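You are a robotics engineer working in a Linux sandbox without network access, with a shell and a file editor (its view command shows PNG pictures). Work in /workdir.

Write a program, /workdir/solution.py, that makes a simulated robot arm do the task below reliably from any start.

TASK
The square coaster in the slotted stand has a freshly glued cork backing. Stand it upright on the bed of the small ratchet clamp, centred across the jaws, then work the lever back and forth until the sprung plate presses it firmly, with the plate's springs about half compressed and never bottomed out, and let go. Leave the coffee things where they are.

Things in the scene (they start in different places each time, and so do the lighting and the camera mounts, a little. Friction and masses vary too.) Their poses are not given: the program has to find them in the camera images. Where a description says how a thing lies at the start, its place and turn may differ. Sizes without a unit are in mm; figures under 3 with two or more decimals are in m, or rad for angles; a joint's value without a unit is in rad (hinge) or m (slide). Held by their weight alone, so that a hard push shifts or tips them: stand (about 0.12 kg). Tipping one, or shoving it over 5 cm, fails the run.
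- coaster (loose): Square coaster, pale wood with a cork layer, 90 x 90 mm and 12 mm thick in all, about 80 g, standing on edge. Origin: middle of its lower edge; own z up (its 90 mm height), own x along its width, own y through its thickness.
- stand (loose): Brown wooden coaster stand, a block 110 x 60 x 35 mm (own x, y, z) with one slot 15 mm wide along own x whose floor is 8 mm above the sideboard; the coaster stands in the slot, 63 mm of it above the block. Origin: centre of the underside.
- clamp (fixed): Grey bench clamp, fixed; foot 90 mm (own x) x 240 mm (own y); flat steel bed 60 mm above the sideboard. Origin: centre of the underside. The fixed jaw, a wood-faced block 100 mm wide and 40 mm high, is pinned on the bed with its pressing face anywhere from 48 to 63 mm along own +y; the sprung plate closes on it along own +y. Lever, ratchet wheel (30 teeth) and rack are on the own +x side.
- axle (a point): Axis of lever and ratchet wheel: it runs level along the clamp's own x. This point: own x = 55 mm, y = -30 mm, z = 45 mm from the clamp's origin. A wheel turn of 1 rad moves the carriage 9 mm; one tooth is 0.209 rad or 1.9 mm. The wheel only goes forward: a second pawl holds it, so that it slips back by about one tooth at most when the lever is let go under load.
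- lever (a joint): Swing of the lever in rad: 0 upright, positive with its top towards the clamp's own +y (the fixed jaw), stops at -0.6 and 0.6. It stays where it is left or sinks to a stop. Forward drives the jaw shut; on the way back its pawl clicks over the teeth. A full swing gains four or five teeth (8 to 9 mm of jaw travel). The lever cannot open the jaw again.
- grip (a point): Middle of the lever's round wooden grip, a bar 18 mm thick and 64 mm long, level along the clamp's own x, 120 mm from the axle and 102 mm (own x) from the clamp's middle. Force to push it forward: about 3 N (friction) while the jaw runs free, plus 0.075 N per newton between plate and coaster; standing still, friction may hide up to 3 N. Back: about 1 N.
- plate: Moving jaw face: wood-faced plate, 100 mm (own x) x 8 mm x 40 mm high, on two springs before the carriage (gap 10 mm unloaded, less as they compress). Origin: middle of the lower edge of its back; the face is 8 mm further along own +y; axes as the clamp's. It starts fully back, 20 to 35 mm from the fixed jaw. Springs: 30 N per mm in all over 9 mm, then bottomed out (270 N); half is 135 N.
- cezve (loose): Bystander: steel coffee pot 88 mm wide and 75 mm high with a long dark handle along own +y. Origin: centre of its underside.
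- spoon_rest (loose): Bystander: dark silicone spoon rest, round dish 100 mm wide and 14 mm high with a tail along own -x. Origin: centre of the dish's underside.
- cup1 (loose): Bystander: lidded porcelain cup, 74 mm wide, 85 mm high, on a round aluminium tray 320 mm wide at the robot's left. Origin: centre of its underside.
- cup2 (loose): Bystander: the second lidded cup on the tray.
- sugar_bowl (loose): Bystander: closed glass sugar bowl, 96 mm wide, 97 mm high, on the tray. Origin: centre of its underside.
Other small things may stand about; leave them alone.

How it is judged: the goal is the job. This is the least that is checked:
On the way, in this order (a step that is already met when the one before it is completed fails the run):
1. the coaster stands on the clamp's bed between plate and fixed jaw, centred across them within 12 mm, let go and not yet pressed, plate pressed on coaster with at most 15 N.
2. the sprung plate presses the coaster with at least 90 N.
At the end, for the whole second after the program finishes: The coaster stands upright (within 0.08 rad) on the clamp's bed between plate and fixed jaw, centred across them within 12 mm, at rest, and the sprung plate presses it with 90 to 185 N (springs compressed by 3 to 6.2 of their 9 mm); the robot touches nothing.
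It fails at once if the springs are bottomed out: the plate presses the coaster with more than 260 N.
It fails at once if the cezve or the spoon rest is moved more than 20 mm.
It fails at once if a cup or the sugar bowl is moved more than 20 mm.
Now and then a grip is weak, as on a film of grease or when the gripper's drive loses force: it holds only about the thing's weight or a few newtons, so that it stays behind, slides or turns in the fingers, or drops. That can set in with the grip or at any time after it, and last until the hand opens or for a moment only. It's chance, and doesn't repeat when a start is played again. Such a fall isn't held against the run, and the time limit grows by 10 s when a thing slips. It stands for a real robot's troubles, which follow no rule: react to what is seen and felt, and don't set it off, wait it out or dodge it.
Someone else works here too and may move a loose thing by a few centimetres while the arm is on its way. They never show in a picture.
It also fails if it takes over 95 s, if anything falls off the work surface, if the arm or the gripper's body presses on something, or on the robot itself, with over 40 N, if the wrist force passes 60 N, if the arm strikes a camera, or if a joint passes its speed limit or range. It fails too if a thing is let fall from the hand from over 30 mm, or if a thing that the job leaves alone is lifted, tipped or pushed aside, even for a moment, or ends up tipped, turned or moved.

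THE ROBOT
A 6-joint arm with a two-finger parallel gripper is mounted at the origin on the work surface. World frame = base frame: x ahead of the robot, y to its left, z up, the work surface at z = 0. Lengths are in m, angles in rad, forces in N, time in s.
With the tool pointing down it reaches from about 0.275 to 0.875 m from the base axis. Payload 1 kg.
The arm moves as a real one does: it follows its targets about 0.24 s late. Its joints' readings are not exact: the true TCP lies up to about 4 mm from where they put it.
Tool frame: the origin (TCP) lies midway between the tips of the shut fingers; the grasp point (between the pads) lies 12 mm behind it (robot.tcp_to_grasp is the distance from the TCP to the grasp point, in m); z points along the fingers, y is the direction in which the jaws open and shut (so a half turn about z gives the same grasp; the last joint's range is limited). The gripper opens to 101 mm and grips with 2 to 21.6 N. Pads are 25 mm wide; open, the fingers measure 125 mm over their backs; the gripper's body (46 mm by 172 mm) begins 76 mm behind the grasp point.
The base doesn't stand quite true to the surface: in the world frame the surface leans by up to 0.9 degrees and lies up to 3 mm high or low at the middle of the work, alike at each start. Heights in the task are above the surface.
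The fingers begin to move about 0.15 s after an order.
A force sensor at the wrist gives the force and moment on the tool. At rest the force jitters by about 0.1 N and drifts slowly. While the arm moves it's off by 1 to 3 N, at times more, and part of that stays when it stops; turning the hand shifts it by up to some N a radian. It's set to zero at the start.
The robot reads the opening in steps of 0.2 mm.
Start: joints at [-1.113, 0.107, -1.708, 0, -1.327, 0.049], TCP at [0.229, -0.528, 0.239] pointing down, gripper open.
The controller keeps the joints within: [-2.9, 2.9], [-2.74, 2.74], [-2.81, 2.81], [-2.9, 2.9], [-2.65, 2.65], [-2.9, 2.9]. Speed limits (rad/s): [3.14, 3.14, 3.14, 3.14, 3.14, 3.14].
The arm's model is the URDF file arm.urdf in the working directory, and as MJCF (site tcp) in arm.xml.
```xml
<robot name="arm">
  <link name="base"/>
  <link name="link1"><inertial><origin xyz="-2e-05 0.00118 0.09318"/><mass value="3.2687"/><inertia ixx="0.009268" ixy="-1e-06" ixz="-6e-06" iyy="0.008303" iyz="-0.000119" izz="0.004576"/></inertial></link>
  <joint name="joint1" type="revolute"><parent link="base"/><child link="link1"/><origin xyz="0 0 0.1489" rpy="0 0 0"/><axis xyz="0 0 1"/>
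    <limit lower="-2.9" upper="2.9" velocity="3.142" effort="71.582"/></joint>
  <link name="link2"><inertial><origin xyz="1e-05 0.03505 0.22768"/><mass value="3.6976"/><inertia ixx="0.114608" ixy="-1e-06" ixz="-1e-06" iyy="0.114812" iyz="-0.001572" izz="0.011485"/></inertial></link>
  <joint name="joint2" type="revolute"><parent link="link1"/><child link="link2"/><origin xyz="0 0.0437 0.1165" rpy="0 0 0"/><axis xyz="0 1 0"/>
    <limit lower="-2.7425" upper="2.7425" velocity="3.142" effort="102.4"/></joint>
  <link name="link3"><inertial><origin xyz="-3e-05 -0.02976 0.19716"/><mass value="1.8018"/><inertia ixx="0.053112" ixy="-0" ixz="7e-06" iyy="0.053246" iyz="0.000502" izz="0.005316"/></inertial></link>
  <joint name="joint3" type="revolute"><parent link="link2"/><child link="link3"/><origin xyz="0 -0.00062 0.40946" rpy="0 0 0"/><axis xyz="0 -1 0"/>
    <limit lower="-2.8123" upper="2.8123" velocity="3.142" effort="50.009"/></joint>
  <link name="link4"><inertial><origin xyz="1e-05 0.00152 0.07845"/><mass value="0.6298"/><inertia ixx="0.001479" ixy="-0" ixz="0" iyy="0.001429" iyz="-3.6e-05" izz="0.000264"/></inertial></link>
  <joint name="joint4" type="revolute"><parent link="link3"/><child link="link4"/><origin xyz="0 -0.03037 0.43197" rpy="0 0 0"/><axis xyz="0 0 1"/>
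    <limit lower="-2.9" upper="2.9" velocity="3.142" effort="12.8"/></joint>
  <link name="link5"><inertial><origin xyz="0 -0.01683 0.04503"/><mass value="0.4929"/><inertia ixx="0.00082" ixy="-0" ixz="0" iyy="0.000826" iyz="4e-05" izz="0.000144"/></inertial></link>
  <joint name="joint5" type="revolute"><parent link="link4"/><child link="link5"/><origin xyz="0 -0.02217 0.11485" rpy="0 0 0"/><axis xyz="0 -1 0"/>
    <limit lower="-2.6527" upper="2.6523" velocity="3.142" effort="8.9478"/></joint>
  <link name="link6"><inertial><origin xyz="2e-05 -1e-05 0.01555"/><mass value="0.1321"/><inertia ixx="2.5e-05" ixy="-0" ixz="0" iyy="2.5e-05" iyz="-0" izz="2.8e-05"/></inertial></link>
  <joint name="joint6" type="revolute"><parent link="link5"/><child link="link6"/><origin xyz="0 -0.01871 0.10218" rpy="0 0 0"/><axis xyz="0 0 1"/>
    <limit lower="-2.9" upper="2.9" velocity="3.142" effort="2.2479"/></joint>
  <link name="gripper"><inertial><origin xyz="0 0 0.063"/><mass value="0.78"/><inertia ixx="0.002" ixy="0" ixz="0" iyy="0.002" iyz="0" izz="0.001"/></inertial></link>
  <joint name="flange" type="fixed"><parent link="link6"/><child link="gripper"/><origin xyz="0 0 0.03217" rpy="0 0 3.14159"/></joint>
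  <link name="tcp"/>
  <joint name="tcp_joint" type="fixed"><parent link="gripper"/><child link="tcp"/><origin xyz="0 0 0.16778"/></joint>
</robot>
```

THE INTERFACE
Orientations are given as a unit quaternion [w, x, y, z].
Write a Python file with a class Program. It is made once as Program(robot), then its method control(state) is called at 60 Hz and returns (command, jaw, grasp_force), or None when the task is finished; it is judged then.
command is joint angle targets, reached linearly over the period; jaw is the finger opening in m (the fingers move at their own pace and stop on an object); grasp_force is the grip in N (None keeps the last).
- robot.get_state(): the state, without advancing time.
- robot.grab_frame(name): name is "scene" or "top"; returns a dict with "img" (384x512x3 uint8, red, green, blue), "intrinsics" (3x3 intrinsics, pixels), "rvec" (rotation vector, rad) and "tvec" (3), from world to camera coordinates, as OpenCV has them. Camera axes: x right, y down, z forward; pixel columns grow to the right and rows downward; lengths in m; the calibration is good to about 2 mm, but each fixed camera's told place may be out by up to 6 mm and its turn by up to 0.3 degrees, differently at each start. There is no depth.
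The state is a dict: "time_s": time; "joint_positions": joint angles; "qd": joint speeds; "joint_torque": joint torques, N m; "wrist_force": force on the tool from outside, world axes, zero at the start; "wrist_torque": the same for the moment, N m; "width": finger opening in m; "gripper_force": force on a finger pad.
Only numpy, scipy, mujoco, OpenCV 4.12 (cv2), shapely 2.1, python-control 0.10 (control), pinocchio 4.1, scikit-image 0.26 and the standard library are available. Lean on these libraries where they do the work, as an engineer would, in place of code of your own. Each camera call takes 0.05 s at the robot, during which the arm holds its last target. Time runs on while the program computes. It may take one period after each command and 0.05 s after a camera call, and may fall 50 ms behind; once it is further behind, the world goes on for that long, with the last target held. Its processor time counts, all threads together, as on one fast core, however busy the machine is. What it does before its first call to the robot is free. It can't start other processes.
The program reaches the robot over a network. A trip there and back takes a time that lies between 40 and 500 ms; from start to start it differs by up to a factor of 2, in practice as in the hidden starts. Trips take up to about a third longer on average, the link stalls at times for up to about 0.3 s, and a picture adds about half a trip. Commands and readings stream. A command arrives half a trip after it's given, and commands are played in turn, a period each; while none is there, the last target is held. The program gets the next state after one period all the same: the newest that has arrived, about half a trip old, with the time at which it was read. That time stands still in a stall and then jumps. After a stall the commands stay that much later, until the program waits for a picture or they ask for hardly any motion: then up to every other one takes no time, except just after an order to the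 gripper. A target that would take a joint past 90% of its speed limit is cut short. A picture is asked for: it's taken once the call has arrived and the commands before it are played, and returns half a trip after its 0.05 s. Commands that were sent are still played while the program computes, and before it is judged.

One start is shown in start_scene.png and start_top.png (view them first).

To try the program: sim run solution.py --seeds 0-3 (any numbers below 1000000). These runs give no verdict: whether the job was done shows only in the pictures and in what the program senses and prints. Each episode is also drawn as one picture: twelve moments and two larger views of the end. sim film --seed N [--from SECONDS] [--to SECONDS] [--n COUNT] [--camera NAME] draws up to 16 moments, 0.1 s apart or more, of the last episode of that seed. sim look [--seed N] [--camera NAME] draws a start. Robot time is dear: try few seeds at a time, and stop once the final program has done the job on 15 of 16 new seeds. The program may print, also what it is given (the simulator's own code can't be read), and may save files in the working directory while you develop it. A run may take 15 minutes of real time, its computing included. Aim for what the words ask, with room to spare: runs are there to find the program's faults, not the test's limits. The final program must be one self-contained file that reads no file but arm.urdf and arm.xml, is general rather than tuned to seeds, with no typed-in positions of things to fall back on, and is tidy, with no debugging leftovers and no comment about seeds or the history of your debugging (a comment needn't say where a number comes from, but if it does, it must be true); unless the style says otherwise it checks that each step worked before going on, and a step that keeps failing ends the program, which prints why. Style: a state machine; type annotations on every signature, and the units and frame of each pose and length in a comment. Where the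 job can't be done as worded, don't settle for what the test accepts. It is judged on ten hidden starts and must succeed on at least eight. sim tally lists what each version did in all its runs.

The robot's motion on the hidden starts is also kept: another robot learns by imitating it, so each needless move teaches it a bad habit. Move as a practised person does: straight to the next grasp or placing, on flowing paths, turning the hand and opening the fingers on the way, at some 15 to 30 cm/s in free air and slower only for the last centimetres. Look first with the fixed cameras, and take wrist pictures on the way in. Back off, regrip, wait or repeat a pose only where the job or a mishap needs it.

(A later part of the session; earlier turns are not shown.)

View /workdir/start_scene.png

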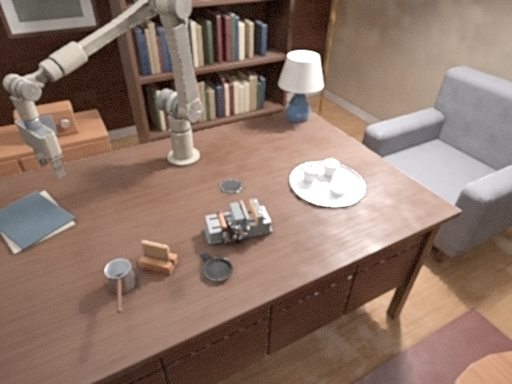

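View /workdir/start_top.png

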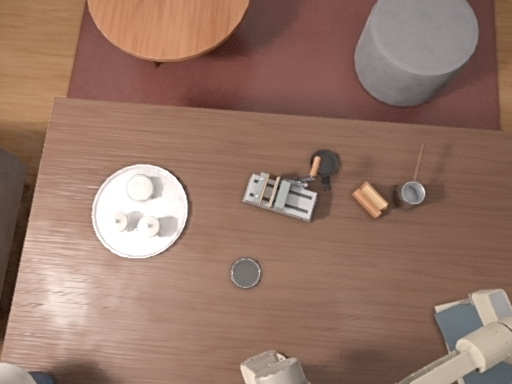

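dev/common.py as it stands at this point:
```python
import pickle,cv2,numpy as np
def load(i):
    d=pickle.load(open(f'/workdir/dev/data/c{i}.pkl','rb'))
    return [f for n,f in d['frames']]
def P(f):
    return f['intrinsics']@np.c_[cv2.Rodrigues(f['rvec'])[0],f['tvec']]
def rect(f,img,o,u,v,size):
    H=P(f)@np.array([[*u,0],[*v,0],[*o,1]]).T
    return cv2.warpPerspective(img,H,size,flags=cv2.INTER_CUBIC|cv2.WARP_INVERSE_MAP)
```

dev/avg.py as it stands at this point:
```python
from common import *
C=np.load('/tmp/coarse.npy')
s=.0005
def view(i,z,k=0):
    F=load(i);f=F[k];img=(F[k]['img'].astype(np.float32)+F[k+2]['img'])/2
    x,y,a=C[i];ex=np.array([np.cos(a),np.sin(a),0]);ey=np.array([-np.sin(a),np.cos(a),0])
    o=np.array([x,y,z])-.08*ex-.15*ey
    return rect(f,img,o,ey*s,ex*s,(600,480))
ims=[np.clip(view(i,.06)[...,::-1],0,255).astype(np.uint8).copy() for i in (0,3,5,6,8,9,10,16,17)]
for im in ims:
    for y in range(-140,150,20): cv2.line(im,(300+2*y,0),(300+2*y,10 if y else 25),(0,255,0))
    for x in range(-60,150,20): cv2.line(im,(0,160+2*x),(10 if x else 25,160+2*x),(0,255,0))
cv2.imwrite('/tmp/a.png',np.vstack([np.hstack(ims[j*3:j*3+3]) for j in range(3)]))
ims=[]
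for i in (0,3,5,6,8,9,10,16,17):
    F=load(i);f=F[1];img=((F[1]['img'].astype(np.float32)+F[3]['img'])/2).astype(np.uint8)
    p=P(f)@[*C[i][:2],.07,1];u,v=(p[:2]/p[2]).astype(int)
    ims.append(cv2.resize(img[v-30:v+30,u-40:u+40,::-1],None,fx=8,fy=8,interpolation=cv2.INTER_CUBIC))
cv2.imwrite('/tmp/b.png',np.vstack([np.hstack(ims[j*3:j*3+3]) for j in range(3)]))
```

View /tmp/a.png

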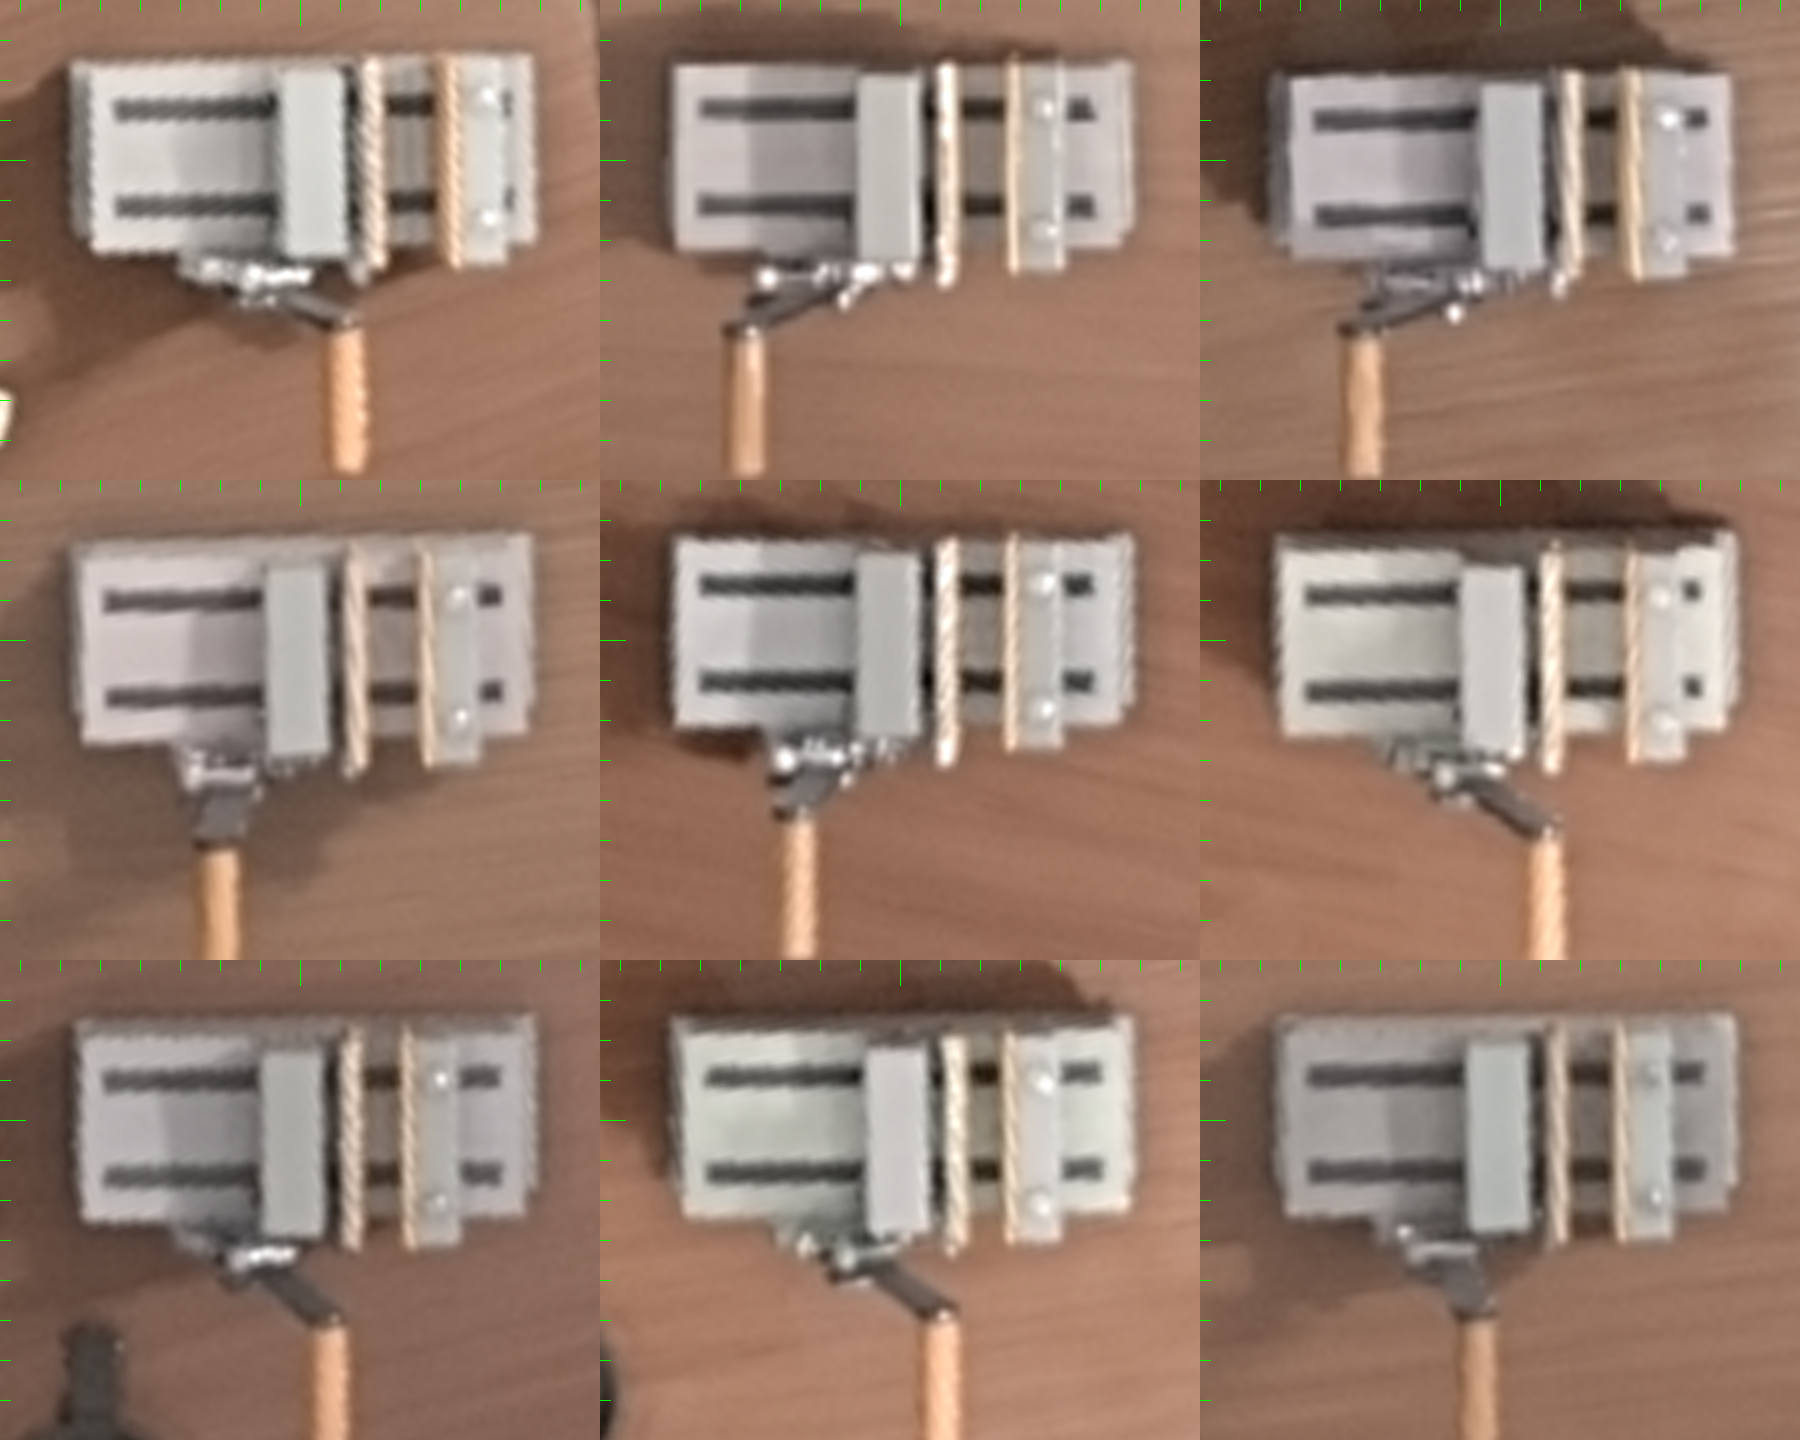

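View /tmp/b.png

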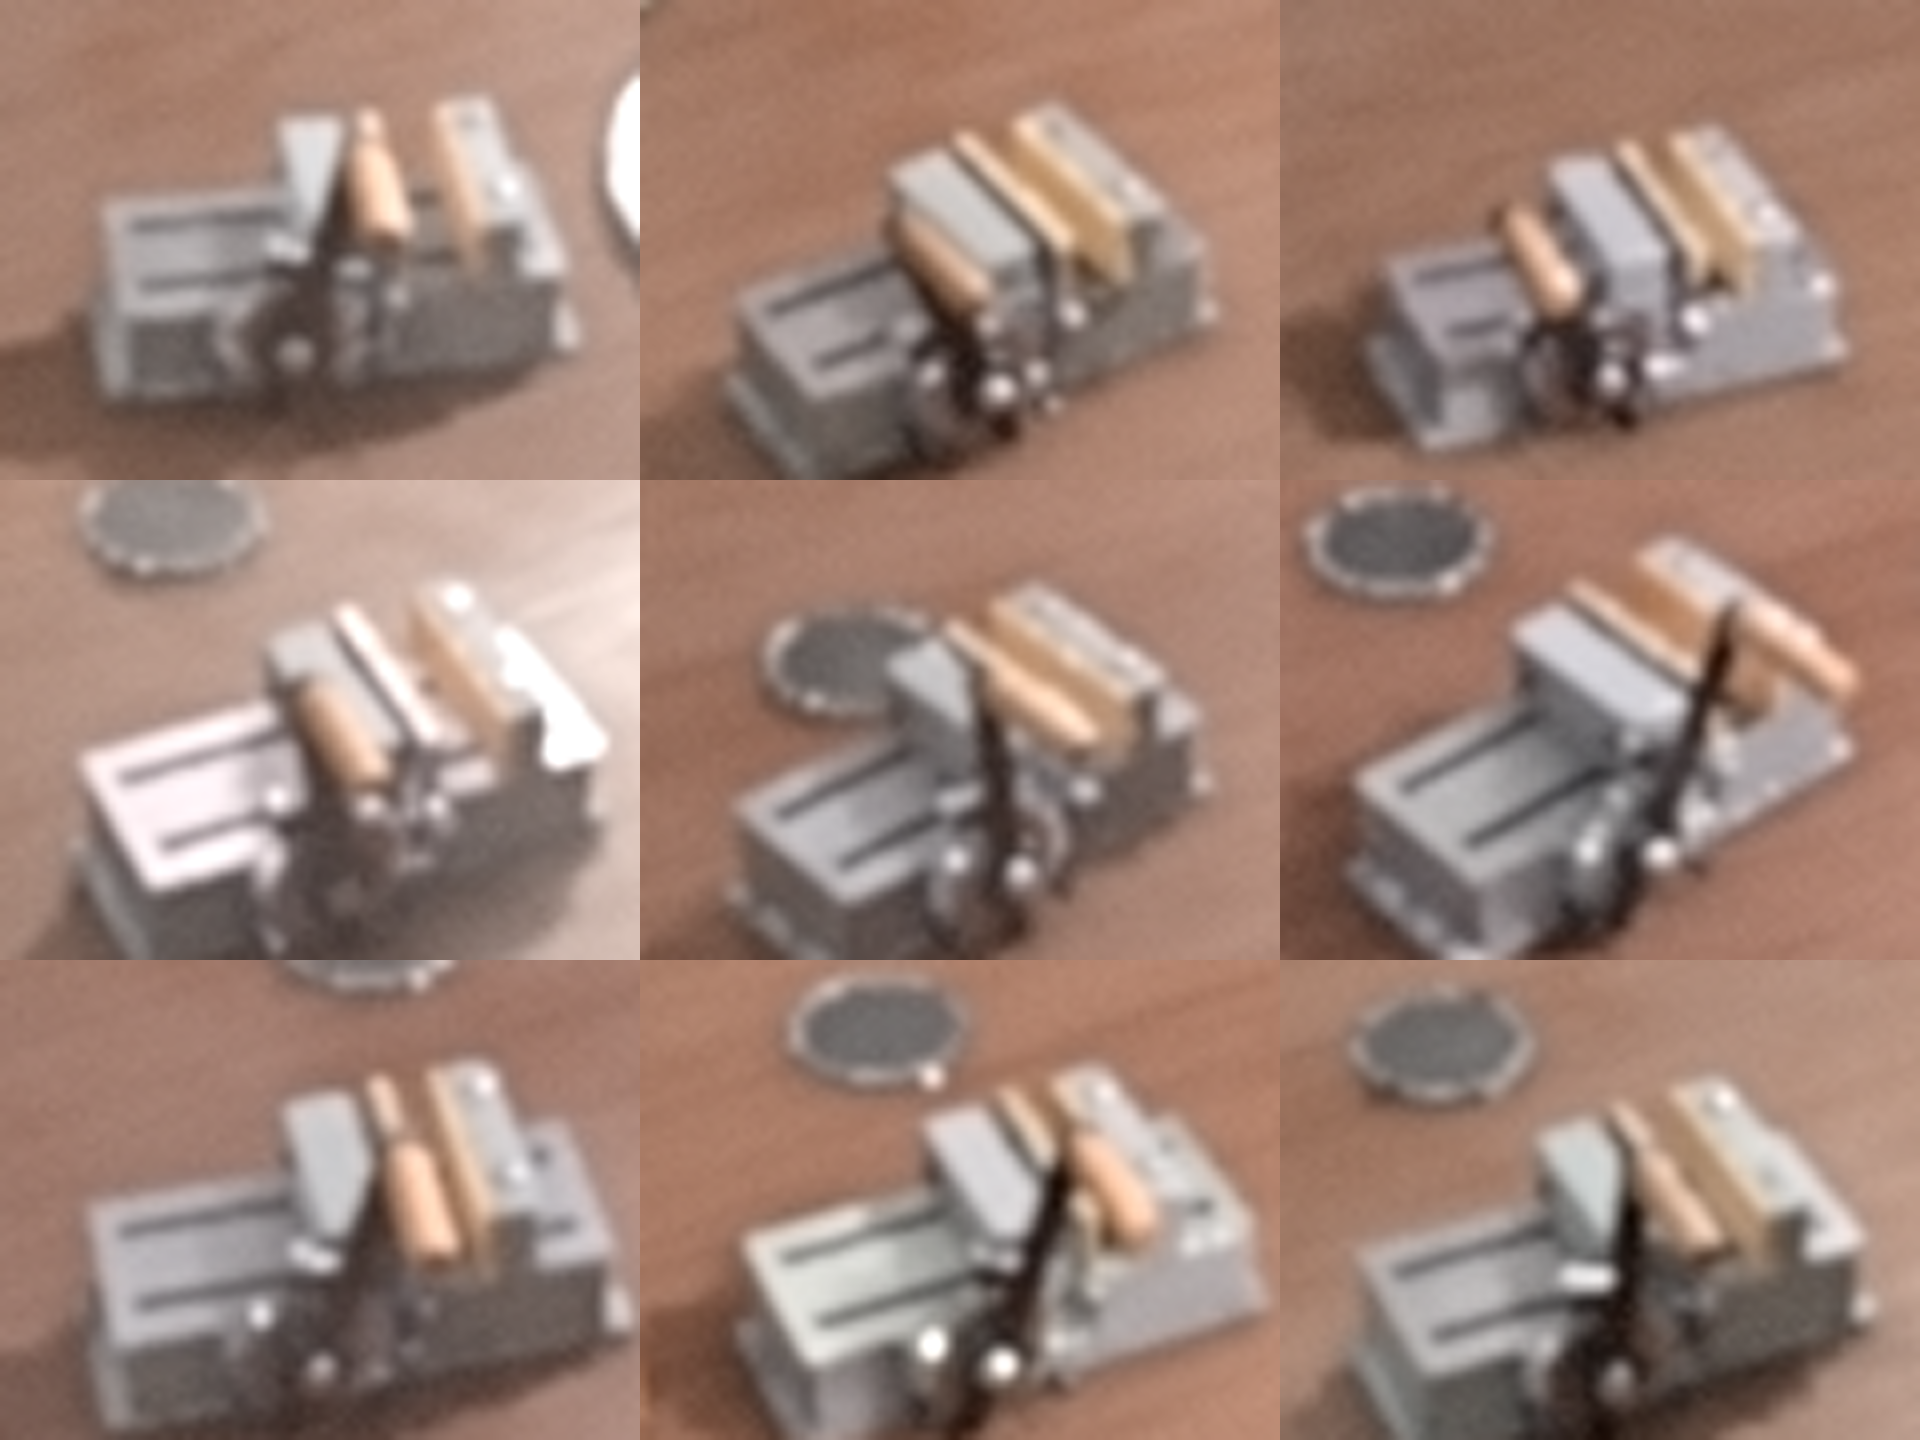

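```bash
cd /workdir; cat > dev/vis.py <<'E'
from __future__ import annotations
from dataclasses import dataclass, field
from typing import Callable, NamedTuple
import cv2, numpy as np
from scipy.spatial.transform import Rotation
cv2.setNumThreads(1)
Array=np.ndarray
MM=1e-3
def pose(xyz=(0,0,0),rotvec=(0,0,0)):
    T=np.eye(4);T[:3,:3]=cv2.Rodrigues(np.array(rotvec,float))[0];T[:3,3]=xyz;return T
class Box(NamedTuple):
    frame: Array
    x: tuple
    y: tuple
    z: tuple
    ignored: bool=False
CORNERS=np.array([[i>>2&1,i>>1&1,i&1] for i in range(8)])
FACES=np.array([[0,1,3,2],[4,5,7,6],[0,1,5,4],[2,3,7,6],[0,2,6,4],[1,3,7,5]])
def corners_of(boxes):
    frames=np.array([b.frame for b in boxes]);spans=np.array([b[1:4] for b in boxes],float)*MM
    local=spans[:,np.arange(3),CORNERS]
    return local@frames[:,:3,:3].transpose(0,2,1)+frames[:,None,:3,3]
class View:
    def __init__(self,frame):
        R=cv2.Rodrigues(np.asarray(frame['rvec'],float))[0];t=np.asarray(frame['tvec'],float).ravel()
        self.matrix=np.asarray(frame['intrinsics'])@np.c_[R,t];self.eye=-R.T@t
        self.rgb=frame['img']
        self.ycc=cv2.cvtColor(self.rgb.astype(np.float32),cv2.COLOR_RGB2YCrCb)
        self.shift=np.zeros(2); self.empty=None
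    def project(self,p):
        h=p@self.matrix[:,:3].T+self.matrix[:,3]
        return h[...,:2]/h[...,2:]+self.shift
    def plan(self,z,cell):
        H=self.matrix@np.array([[cell,0,AREA[0]],[0,cell,AREA[2]],[0,0,z],[0,0,1]])
        size=(int((AREA[1]-AREA[0])/cell),int((AREA[3]-AREA[2])/cell))
        rgb=cv2.warpPerspective(cv2.GaussianBlur(self.rgb,(3,3),.7),H,size,flags=cv2.INTER_LINEAR|cv2.WARP_INVERSE_MAP,borderMode=cv2.BORDER_REPLICATE)
        return cv2.cvtColor(rgb.astype(np.float32)/255,cv2.COLOR_RGB2Lab)
AREA=(.15,.9,-.6,.6)
CELL=.005
def find_rectangle(feature,half,rim=.02):
    n=int((np.hypot(*half)+rim)/CELL)+1
    y,x=np.mgrid[-n:n+1,-n:n+1]*CELL
    best=(-np.inf,)
    for yaw in np.arange(-np.pi/2,np.pi/2,np.pi/40):
        c,s=np.cos(yaw),np.sin(yaw)
        d=np.maximum(abs(c*x+s*y)-half[0],abs(c*y-s*x)-half[1])
        k=np.clip(-2*d/CELL,-1,1)*(d<rim)
        k=np.where(k>0,k/k[k>0].sum(),-k/k[k<0].sum()).astype(np.float32)
        _,score,_,(u,v)=cv2.minMaxLoc(cv2.filter2D(feature,-1,k))
        best=max(best,(score,AREA[0]+u*CELL,AREA[2]+v*CELL,yaw))
    return best[0],np.array(best[1:])
def greyness(lab):
    ch=np.hypot(lab[...,1],lab[...,2]);return np.clip(2.5*(.8-ch/np.median(ch)),0,1)*(lab[...,0]>25)
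def woodness(lab):
    w=lab[...,2]-lab[...,1];return np.clip((w-np.median(w)-2)/8,0,1)
SUB=4
BLUR=[.75,1.3]
def paint_order(boxes,eye):
    C=corners_of(boxes);n=len(boxes)
    axes=np.array([b.frame[:3,:3].T for b in boxes]);axes=np.concatenate([axes,-axes],1)
    reach=np.einsum('aki,bci->abkc',axes,C)
    top=reach[np.arange(n),np.arange(n)].max(-1)
    gap=reach.min(-1)-top[:,None]
    k=gap.argmax(-1);best=gap.max(-1)
    outside=np.take_along_axis(axes@eye>top,k,1)
    behind=np.where((best>best.T)|((best==best.T)&np.tri(n,dtype=bool)),outside,~outside.T)
    np.fill_diagonal(behind,False)
    left=list(range(n));order=[]
    while left:
        i=min(left,key=lambda j:behind[left,j].sum());order.append(i);left.remove(i)
    return [(b,f) for b in order for f in range(6) if (axes[b,f//2]*(1 if f%2 else -1))@eye>top[b,f//2+(0 if f%2 else 3)]]
def soften(img):
    out=cv2.GaussianBlur(img,(7,7),BLUR[1]);out[...,0]=cv2.GaussianBlur(img[...,0],(5,5),BLUR[0]);return out
class Patch:
    def __init__(self,view,boxes,margin=7):
        self.view=view
        keep=[b for b in boxes if not b.ignored]
        uv=view.project(corners_of(keep)).reshape(-1,2)
        size=np.array(view.rgb.shape[1::-1])
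        self.lo=np.clip(uv.min(0)-margin,0,size-8).astype(int);hi=np.clip(uv.max(0)+margin,self.lo+8,size).astype(int)
        self.size=hi-self.lo
        self.window=np.s_[self.lo[1]:hi[1],self.lo[0]:hi[0]]
        self.image=cv2.GaussianBlur(view.ycc[self.window],(3,3),.5)
        self.empty=np.zeros_like(self.image) if view.empty is None else cv2.GaussianBlur(view.empty[self.window],(3,3),.5)
        self.faces=paint_order(boxes,view.eye)
        self.ignored=[i+1 for i,(b,f) in enumerate(self.faces) if boxes[b].ignored]
    def labels(self,boxes):
        uv=((self.view.project(corners_of(boxes))-self.lo+.5)*SUB-.5)*16
        quads=np.round(uv).astype(np.int32)[:,FACES]
        out=np.zeros(self.size[::-1]*SUB,np.uint8)
        for i,(b,f) in enumerate(self.faces): cv2.fillConvexPoly(out,quads[b,f],i+1,cv2.LINE_8,4)
        return out
    def cover(self,labels):
        w,h=self.size;n=len(self.faces)+1
        cell=(np.arange(h*SUB)//SUB*w)[:,None]+np.arange(w*SUB)//SUB
        return (np.bincount((cell*n+labels).ravel(),minlength=w*h*n).reshape(h,w,n)/SUB**2).astype(np.float32)
    def linearise(self,boxes,moved):
        labels=self.labels(boxes);sharp=self.cover(labels);n=sharp.shape[2]
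        covers=[cv2.GaussianBlur(sharp,(7,7),s) for s in BLUR]
        free=(covers[1][...,0]>.93).astype(np.float32)
        spread=lambda a:cv2.GaussianBlur(a,(0,0),1.5)+1e-3*cv2.blur(a,(21,21))
        back=self.empty+spread((self.image-self.empty)*free[...,None])/(spread(free)[...,None]+1e-9)
        used=(covers[1][...,0]<.97)&(covers[0][...,self.ignored].sum(-1)<.1)
        palette=np.zeros((n,3),np.float32);res=[];As=[]
        for c in range(3):
            A=covers[min(c,1)][used].astype(float);y=self.image[used][:,c]-A[:,0]*back[used][:,c];A=A[:,1:]
            N=np.linalg.inv(A.T@A+.02*np.eye(n-1));m=self.image[used][:,c].mean()
            palette[1:,c]=N@(A.T@y+.02*m);res.append(y-A@palette[1:,c]);As.append((A,N))
        res=np.array(res).T
        self.dbg=(used,res,palette,back)
        J=[]
        w,h=self.size
        for plus,minus in moved:
            a,b=self.labels(plus),self.labels(minus)
            i=np.flatnonzero(a!=b);a,b=a.ravel()[i],b.ravel()[i];cell=i//(w*SUB)//SUB*w+i%(w*SUB)//SUB
            d=palette[a]-palette[b]+back.reshape(-1,3)[cell]*((a==0).astype(int)-(b==0))[:,None]
            img=np.stack([np.bincount(cell,d[:,c],w*h) for c in range(3)],-1).reshape(h,w,3).astype(np.float32)
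            J.append(soften(img)[used]/(2*SUB**2))
        if not J: return res,None
        J=np.stack(J,-1).astype(float)
        for c,(A,N) in enumerate(As): J[:,c]-=A@(N@(A.T@J[:,c]))
        return res,J
    def slide(self,boxes,reach):
        cov=cv2.GaussianBlur(self.cover(self.labels(boxes)),(7,7),1.)
        used=(cv2.erode(cov[...,0],np.ones((5,5)))<.5)&(cov[...,self.ignored].sum(-1)<.1)
        A=cov[used];Q=np.linalg.solve(np.linalg.cholesky(A.T@A+.02*np.eye(A.shape[1])),A.T).astype(np.float32)
        v,u=np.nonzero(used);d=np.mgrid[-reach:reach+1,-reach:reach+1].reshape(2,-1).T
        H,W=self.view.rgb.shape[:2]
        y=self.view.ycc[np.clip(v[:,None]+self.lo[1]+d[:,1],0,H-1),np.clip(u[:,None]+self.lo[0]+d[:,0],0,W-1)]/NOISE
        y=(y-y.mean(0)).reshape(len(v),-1)
        score=((Q@y)**2).sum(0).reshape(-1,3).sum(1)
        return d[score.argmax()].astype(float)
NOISE=np.array([8.,2.5,2.5],np.float32)
def fit(views,model,start,step,sigma,rounds=6,mean=None):
    """model(p, view index) -> boxes"""
    p=np.array(start,float);mean=p.copy() if mean is None else mean;step=np.array(step);free=np.flatnonzero(np.array(sigma)>0)
    prior=(step[free]/np.array(sigma)[free])**2
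    patches=[Patch(v,model(p,v)) for v in views]
    for it in range(rounds):
        H=np.diag(prior);g=prior*(mean-p)[free]/step[free];cost=[]
        for patch in patches:
            v=patch.view
            res,J=patch.linearise(model(p,v),[(model(p+d,v),model(p-d,v)) for d in np.diag(step)[free]])
            res=res/NOISE;J=J/NOISE[:,None]
            w=1/(1+(res**2).sum(1)/4)
            Jw=(J*w[:,None,None]).reshape(-1,len(free))*.1
            H+=Jw.T@J.reshape(-1,len(free));g+=Jw.T@res.ravel();cost.append(np.log1p((res**2).sum(1)/4).mean())
        d=np.clip(1.3*np.linalg.solve(H,g),-3,3);p[free]+=d*step[free]
        if abs(d).max()<.08: break
    return p,patches,cost,it,np.sqrt(np.diag(np.linalg.inv(H)))*step[free]
G=dict(foot=8,body=110,bx=45,sx=24,sw=5,sy=98,c0=-20,c1=10,cx=45,cz=100,wood=5,jaw=26,lx=65,pz=100)
def clamp_boxes(T,jaw,lever,eye,G=G):
    g=G;j=jaw/MM
    L=T@pose((0,-.03,.045),(-lever,0,0))
    grip=L@pose((0,0,.12));e=np.linalg.solve(grip,[*eye,1]);grip=grip@pose(rotvec=(-np.arctan2(e[1],e[2]),0,0))
    return [Box(T,(-45,45),(-120,120),(0,g['foot'])),Box(T,(-g['bx'],g['bx']),(-g['body'],g['body']),(g['foot'],60)),
      *[Box(T,(s*g['sx']-g['sw'],s*g['sx']+g['sw']),(-g['sy'],g['sy']),(60,60.1)) for s in(-1,1)],
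      Box(T,(-g['cx'],g['cx']),(g['c0'],g['c1']),(60.1,g['cz'])),Box(T,(-50,50),(20,28),(60.1,g['pz'])),
      Box(T,(-50,50),(j,j+g['wood']),(60.1,100)),Box(T,(-50,50),(j+g['wood'],j+g['jaw']),(60.1,100)),
      Box(T,(50,60),(-68,22),(8,82),True),
      Box(L,(g['lx']-3,g['lx']+3),(-9,9),(-10,128),True),
      Box(grip,(70,134),(-9,9),(-4,4))]
def stand_boxes(T,C):
    return [Box(T,(-55,55),(-7.5,7.5),(0,8)),Box(T,(-55,55),(-30,-7.5),(0,35)),Box(T,(-55,55),(7.5,30),(0,35)),Box(C,(-45,45),(-6,6),(0,90))]
def show(patch,k=6):
    used,res,pal,back=patch.dbg
    m=patch.image.copy();m[used]-=res;m[~used]*=np.array([.5,1,1])
    r=np.zeros_like(m)+[128,.5,.5];r[used]+=res*3
    out=[np.clip(cv2.cvtColor(x.astype(np.float32),cv2.COLOR_YCrCb2BGR),0,255).astype(np.uint8) for x in(patch.image,m,r)]
    return cv2.resize(np.vstack(out),None,fx=k,fy=k,interpolation=cv2.INTER_CUBIC)
def tile(ims,n):
    h=max(i.shape[0] for i in ims);w=max(i.shape[1] for i in ims)
    ims=[cv2.copyMakeBorder(i,0,h-i.shape[0],0,w-i.shape[1],0) for i in ims]
    while len(ims)%n: ims.append(ims[0]*0)
    return np.vstack([np.hstack(ims[j:j+n]) for j in range(0,len(ims),n)])
E
cat > dev/t1.py <<'E'
import os;os.environ['OPENBLAS_NUM_THREADS']='1'
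from common import load
from vis import *
import time,pickle
np.set_printoptions(precision=1,suppress=True,linewidth=200)
ims=[];out=[]
for i in range(20):
    F=load(i);top,sc=View(F[0]),View(F[1]);t=time.time()
    s,c=find_rectangle(greyness(top.plan(.05,CELL)).astype(np.float32),(.045,.115))
    s2,st=find_rectangle(woodness(top.plan(.04,CELL)),(.055,.03))
    T=pose((*c[:2],0),(0,0,c[2]));lab=cv2.cvtColor(top.rgb.astype(np.float32)/255,cv2.COLOR_RGB2Lab);w=cv2.GaussianBlur(lab[...,2]-lab[...,1]+.3*lab[...,0],(0,0),1)
    best=max((np.mean([w[int(v+.5),int(u+.5)] for u,v in top.project(np.array([(T@[x,-.03+.12*np.sin(a),.045+.12*np.cos(a),1])[:3] for x in(.085,.1,.115)]))]),a) for a in np.linspace(-.6,.6,41))
    t1=time.time()-t
    model=lambda p,v:clamp_boxes(pose((p[0],p[1],0),(0,0,p[2])),p[3],p[4],v.eye)
    p=np.array([*c,.055,best[1]]);step=[1e-3,1e-3,.012,1e-3,.01]
    p,pa,co,it,sd=fit([top],model,p,step,[.02,.02,.2,.01,.2],10)
    sh=Patch(sc,model(p,sc)).slide(model(p,sc),5);sc.shift+=sh
    q,pb,co2,it2,sd2=fit([sc],model,p,step,[.02,.02,.2,.01,.2],10)
    print(i,f'{s:.2f} {s2:.2f} {t1:.2f} {time.time()-t:.2f}',p*1e3,(p[:3]-c)*1e3,sh,(q-p)*1e3,np.array(co+co2)*10,it,it2)
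    out.append((p,q,sh,st))
    if i<5: ims+=[show(pa[0],4),show(pb[0],4)]
pickle.dump(out,open('/tmp/fit.pkl','wb'))
cv2.imwrite('/tmp/a.png',tile(ims,5))
E
python dev/t1.py
```

View /tmp/a.png

```text
Traceback (most recent call last):
  File "/workdir/dev/t1.py", line 12, in <module>
    best=max((np.mean([w[int(v+.5),int(u+.5)] for u,v in top.project(np.array([(T@[x,-.03+.12*np.sin(a),.045+.12*np.cos(a),1])[:3] for x in(.085,.1,.115)]))]),a) for a in np.linspace(-.6,.6,41))
  File "/workdir/dev/t1.py", line 12, in <genexpr>
    best=max((np.mean([w[int(v+.5),int(u+.5)] for u,v in top.project(np.array([(T@[x,-.03+.12*np.sin(a),.045+.12*np.cos(a),1])[:3] for x in(.085,.1,.115)]))]),a) for a in np.linspace(-.6,.6,41))
                       ~^^^^^^^^^^^^^^^^^^^^^
IndexError: index 521 is out of bounds for axis 1 with size 512
```

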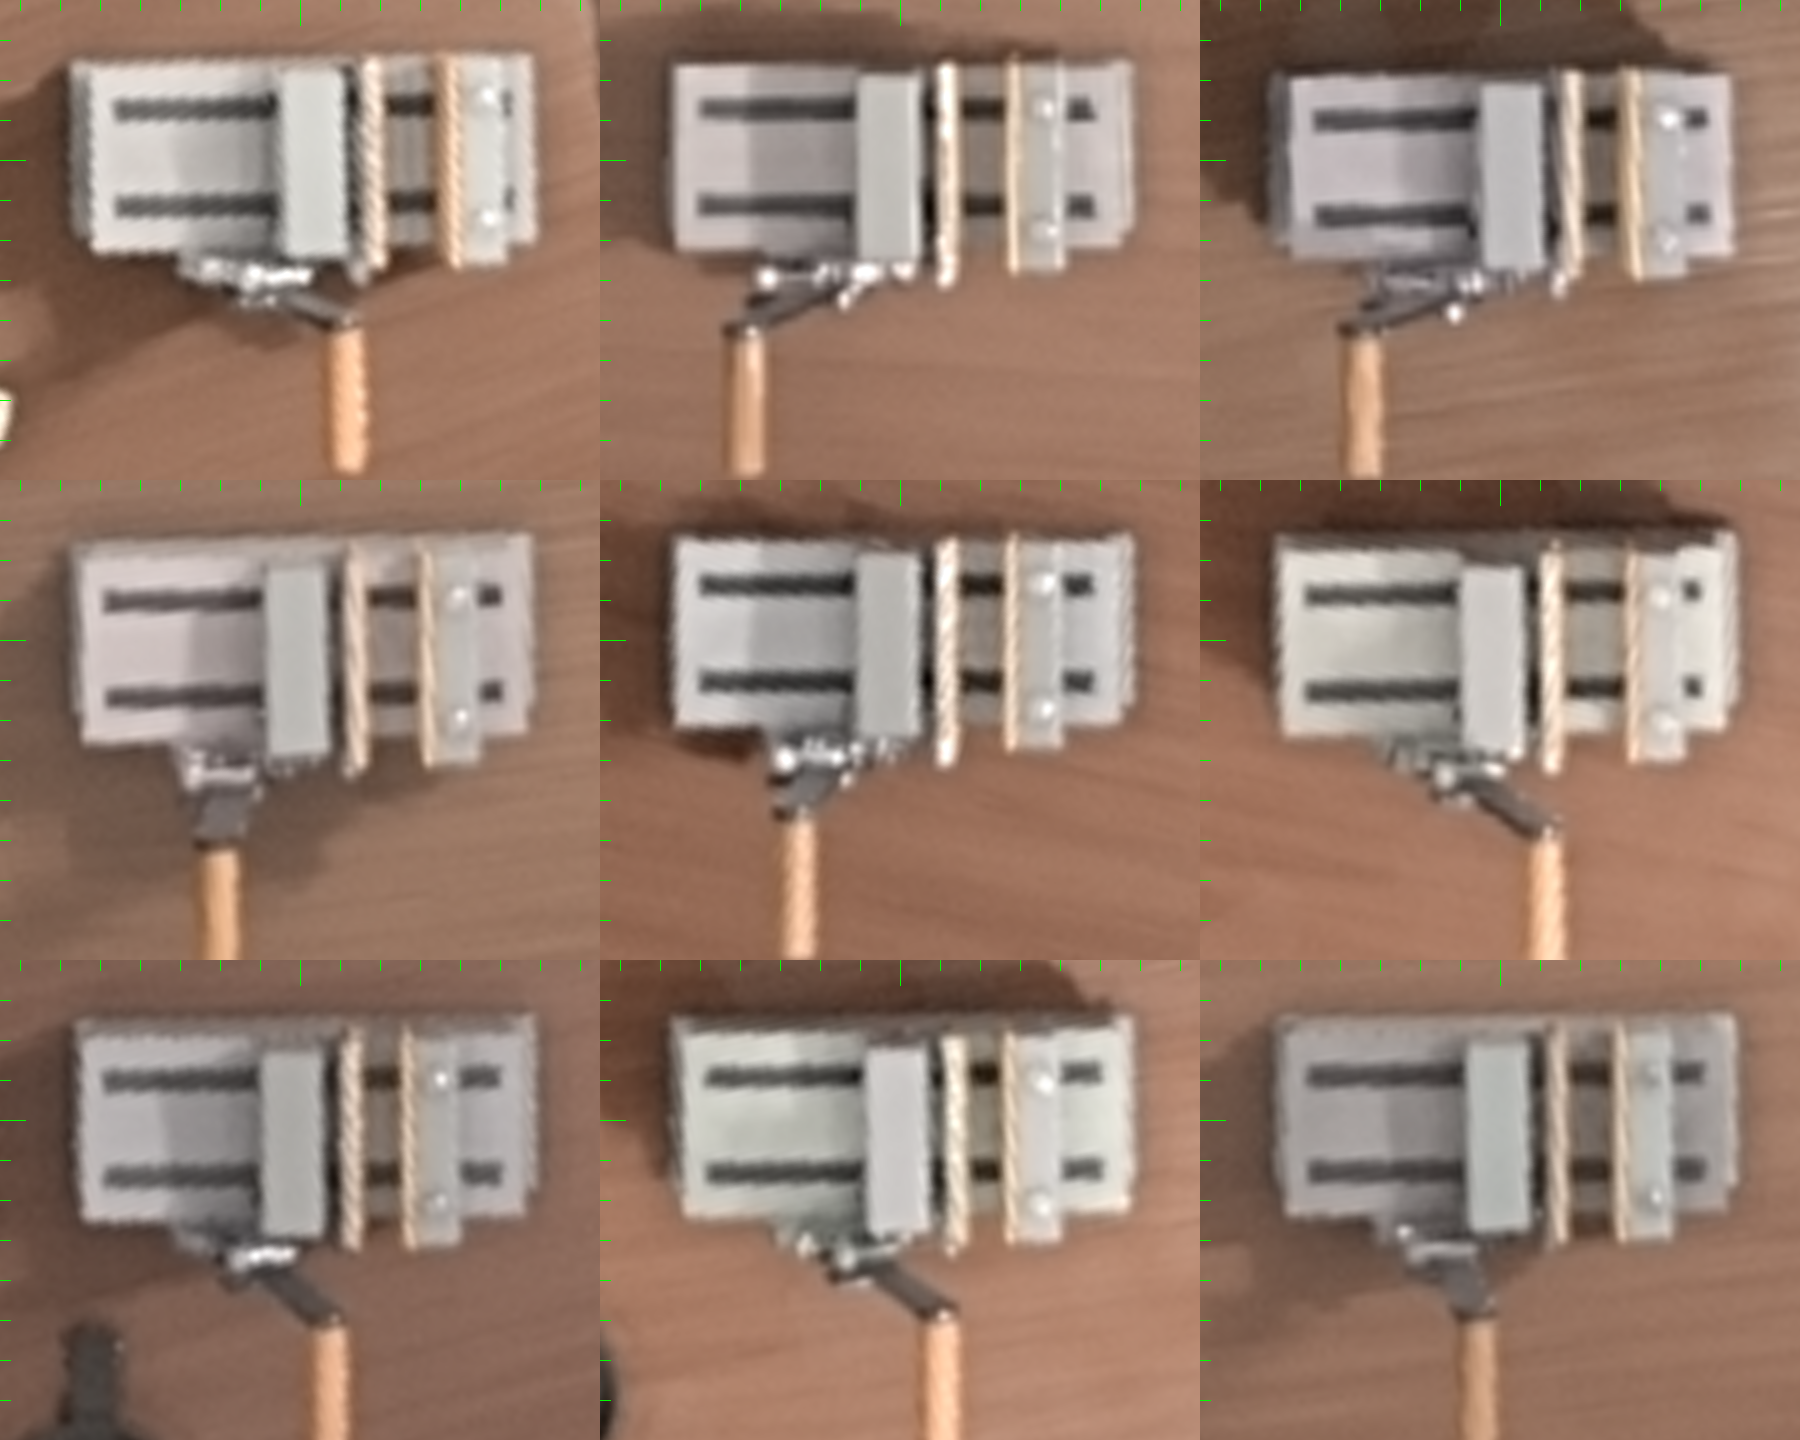

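```bash
cd /workdir; sed -i 's/cv2.filter2D(feature,-1,k))/cv2.filter2D(feature,-1,k,borderType=cv2.BORDER_CONSTANT)*REACH)/; s/^CELL=.005/CELL=.005\n_y,_x=np.mgrid[:int((AREA[3]-AREA[2])\/CELL),:int((AREA[1]-AREA[0])\/CELL)]*CELL\n_r=np.hypot(_x+AREA[0],_y+AREA[2]);REACH=((_r>.275)\&(_r<.875)\&(_x+AREA[0]>.25)\&(abs(_y+AREA[2])<.52)).astype(np.float32)/' dev/vis.py; python dev/t1.py
```

View /tmp/a.png

```text
Traceback (most recent call last):
  File "/workdir/dev/t1.py", line 16, in <module>
    p,pa,co,it,sd=fit([top],model,p,step,[.02,.02,.2,.01,.2],10)
                  ~~~^^^^^^^^^^^^^^^^^^^^^^^^^^^^^^^^^^^^^^^^^^^
  File "/workdir/dev/vis.py", line 145, in fit
    res,J=patch.linearise(model(p,v),[(model(p+d,v),model(p-d,v)) for d in np.diag(step)[free]])
          ~~~~~~~~~~~~~~~^^^^^^^^^^^^^^^^^^^^^^^^^^^^^^^^^^^^^^^^^^^^^^^^^^^^^^^^^^^^^^^^^^^^^^^
  File "/workdir/dev/vis.py", line 100, in linearise
    labels=self.labels(boxes);sharp=self.cover(labels);n=sharp.shape[2]
  File "/workdir/dev/vis.py", line 93, in labels
    for i,(b,f) in enumerate(self.faces): cv2.fillConvexPoly(out,quads[b,f],i+1,cv2.LINE_8,4)
                                          ~~~~~~~~~~~~~~~~~~^^^^^^^^^^^^^^^^^^^^^^^^^^^^^^^^^
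cv2.error: OpenCV(4.12.0) /io/opencv/modules/imgproc/src/drawing.cpp:2404: error: (-215:Assertion failed) points.checkVector(2, CV_32S) >= 0 in function 'fillConvexPoly'
```

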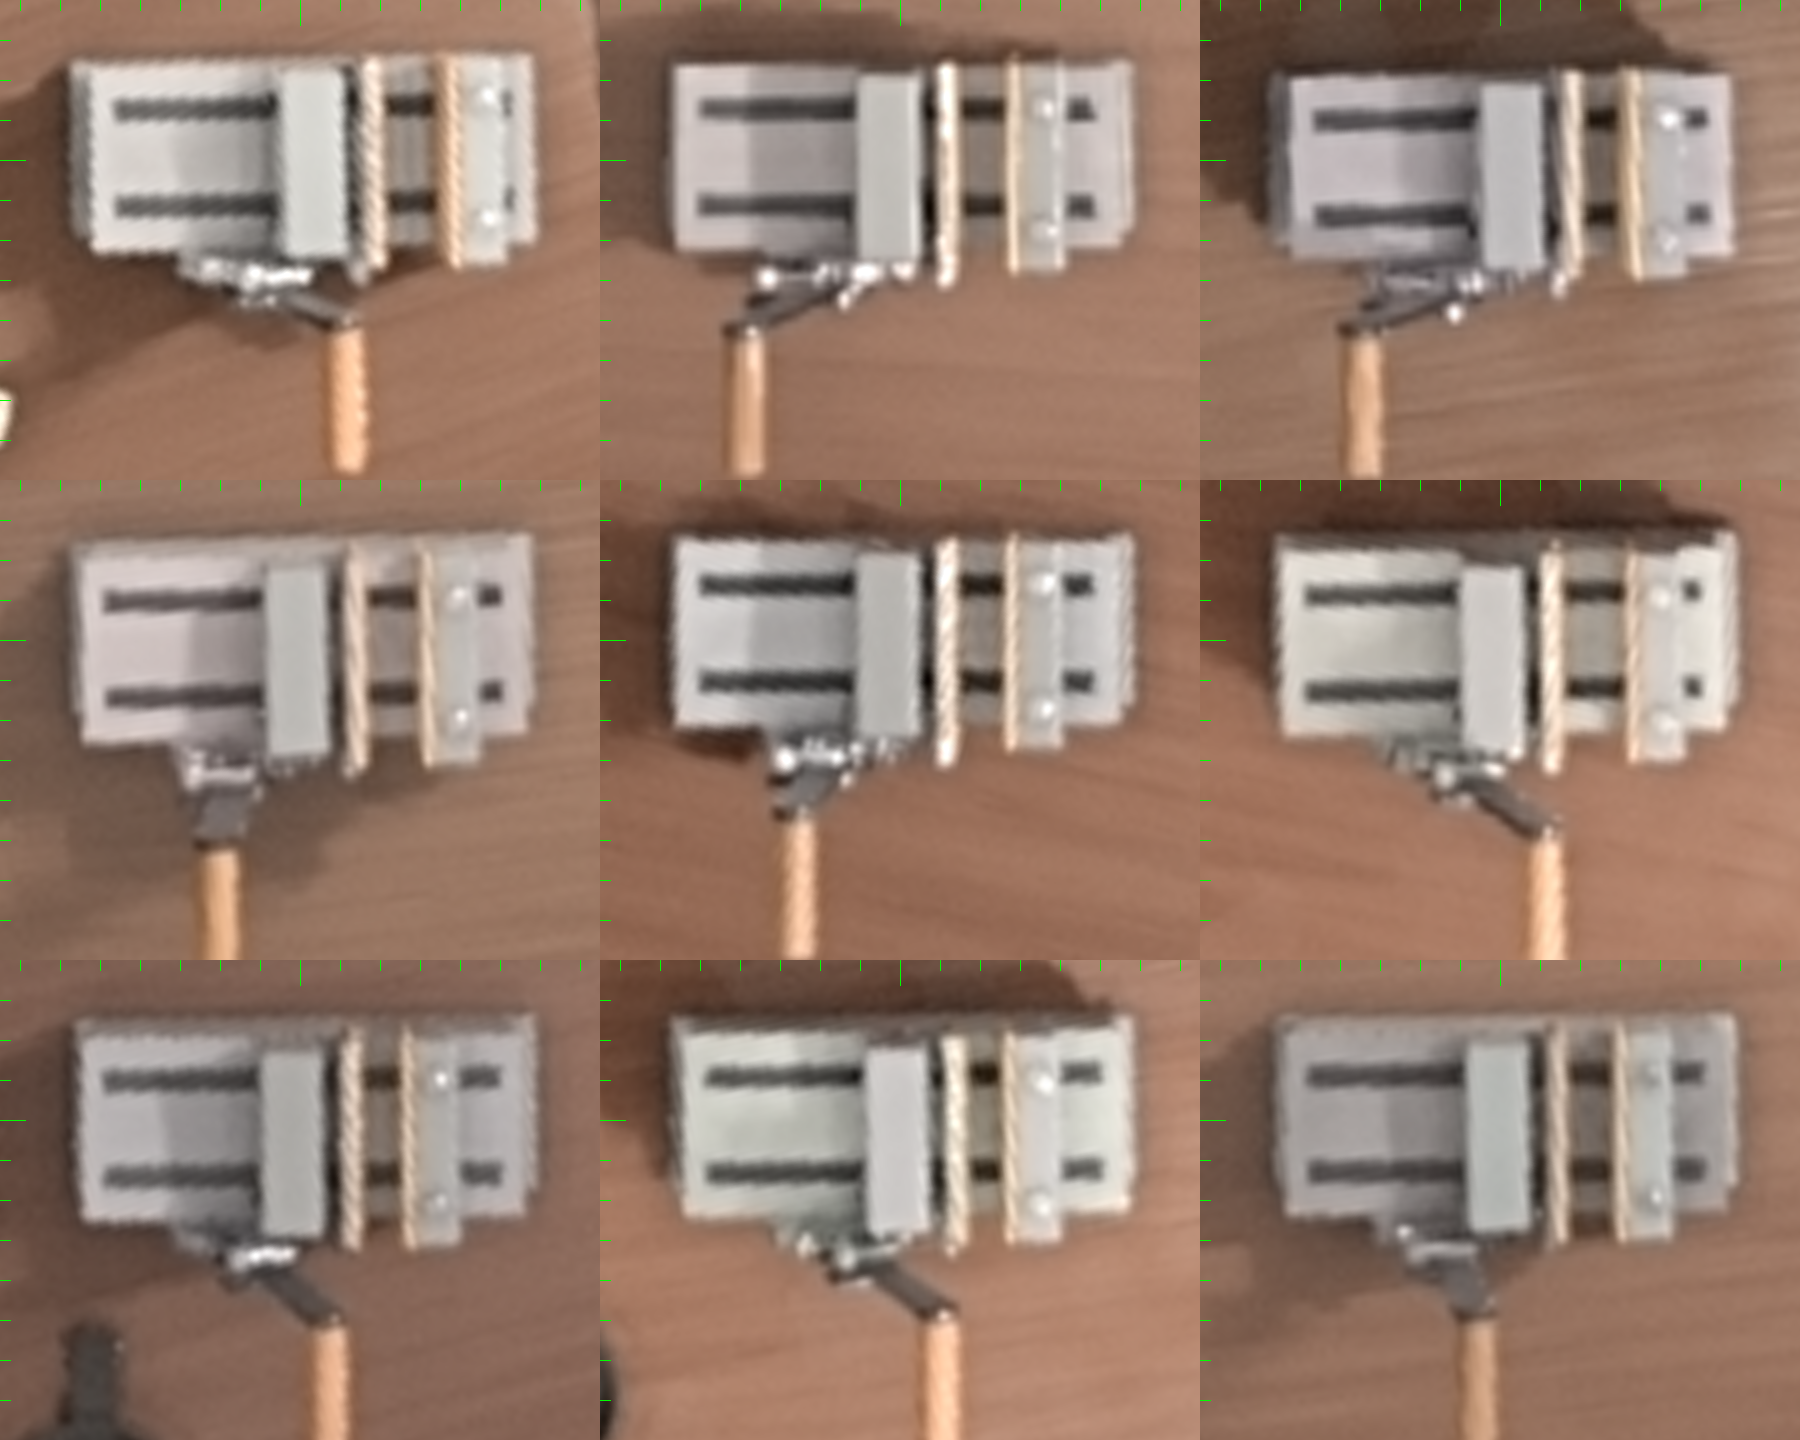

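```bash
cd /workdir; sed -i 's/quads=np.round(uv).astype(np.int32)\[:,FACES\]/quads=np.ascontiguousarray(np.round(uv).astype(np.int32)[:,FACES])/' dev/vis.py; python dev/t1.py
```

```text
0 0.61 0.73 1.51 2.11 [ 455.6  158.6 -331.9   58.1  270.9] [ 0.6  3.6 60.8] [ 0. -2.] [ -3.1  -0.4 -12.8   2.4  21.5] [7.6 4.2] 9 6
1 0.51 0.80 1.37 1.94 [ 333.6  485.2  428.4   68.1 -265. ] [  8.6  -4.8 -42.8] [-1.  5.] [-0.6 -0.9 28.2 -9.8  3.6] [9.4 7.7] 9 9
2 0.55 0.89 1.32 1.78 [ 470.4  117.9 -291.7   34.1   15.8] [ 5.4  7.9 22.4] [-1. -1.] [  4.4   6.9 -34.2  -1.8 -36.1] [11.8  8.5] 9 9
3 0.61 0.81 1.64 1.99 [ 450.5   56.9   59.    55.4 -325. ] [ 0.5  1.9 59. ] [1. 1.] [-2.1 -1.2 -9.1 -2.  31.7] [7.7 4.1] 6 9
4 0.54 0.80 1.12 1.52 [ 621.6   61.8 -291.2   50.8 -298.3] [11.6  1.8 23. ] [ 1. -1.] [ 0.9 -1.2 -6.1 -1.1 11. ] [6.  4.7] 9 6
5 0.55 0.80 1.12 1.65 [ 408.1  224.5 -152.4   51.2 -424.6] [3.1 4.5 4.6] [-1.  0.] [ 5.2 -0.9 -7.2  1.6 12.4] [6.6 3.5] 9 5
6 0.56 0.83 1.59 1.99 [ 571.3   58.1  -78.3   54.5 -103.3] [6.3 3.1 0.3] [1. 1.] [ -3.5  -0.9 -15.2   0.7  14.6] [6.  4.9] 8 9
7 0.59 0.82 1.15 1.64 [ 600.5   95.2 -179.2   59.   373.3] [ 10.5   0.2 -22.1] [ 1. -1.] [  1.1   0.6 -20.9   1.9 -65.4] [7.1 5.1] 9 8
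8 0.66 0.78 1.18 1.64 [ 480.5   84.7  202.5   52.6 -114.6] [ 0.5  4.7 45.4] [1. 3.] [ -2.   -0.1  -9.    4.  -12.7] [7.3 4.8] 9 9
9 0.60 0.83 1.13 1.60 [559.7  95.5 196.3  59.2 428.4] [ 4.7  0.5 39.2] [-1. -2.] [  2.7  -1.9 -11.7   2.6  34.4] [7.1 5.8] 8 9
10 0.57 0.85 1.02 1.30 [ 567.8  -30.5 -248.1   46.3  364.6] [ 7.8 -0.5 66. ] [2. 0.] [ 1.5 -1.5 -2.8  1.3 22. ] [6.5 3.9] 9 4
11 0.61 0.75 1.02 1.46 [ 372.7  163.2 -351.1   31.9  111.3] [  2.7   8.2 -36.9] [-1.  1.] [  4.3   5.7 -34.6  -1.1 -23.8] [13.6  7.5] 9 9
12 0.51 0.73 1.17 1.49 [457.6 486.8 257.8  57.7 392.2] [ 2.6  1.8 22.1] [5. 1.] [   0.9   -4.8   56.4  -15.4 -260.2] [9.9 8.5] 9 9
13 0.48 0.77 1.01 1.33 [562.8 229.7 242.3  69.  304.8] [  2.8  -5.3 -71.9] [5. 5.] [  8.6  -9.  -43.9  -3.5 205.2] [13.7  8.1] 9 9
14 0.56 0.72 1.08 1.38 [570.1 200.  256.9  54.7 268.3] [ 5.1 -0.  21.3] [-1.  0.] [  1.8   1.5 -19.9  -3.5  73.3] [7.7 4.9] 6 9
15 0.51 0.82 1.37 1.80 [387.3 492.6 323.3  50.6 497.5] [2.3 2.6 9.2] [ 5. -4.] [ -6.   -1.   61.3  18.1 -27.9] [8.2 7. ] 9 9
16 0.54 0.76 1.03 1.31 [ 545.5   42.2 -103.    46.3  381.3] [10.5  2.2 54.1] [3. 1.] [  0.3   1.7 -18.4   0.9  37.7] [6.7 5.3] 9 5
17 0.60 0.78 1.13 1.79 [549.3  75.3 -87.9  51.1 135.7] [ 4.3  0.3 -9.4] [0. 3.] [ -1.6  -0.8 -10.8   3.3  36.4] [5.4 4.2] 9 9
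18 0.54 0.86 1.56 1.96 [ 557.3   75.4 -290.9   55.4  120.7] [ 2.3  0.4 23.2] [1. 1.] [  4.2  -0.1 -21.9   0.2  23. ] [7.5 5.4] 9 7
19 0.57 0.85 1.58 2.16 [ 384.   168.7 -306.8   32.7  587.2] [4.  8.7 7.3] [-3. -5.] [   3.1    5.    51.2   -2.1 -101.9] [11.1  6.5] 9 9
```

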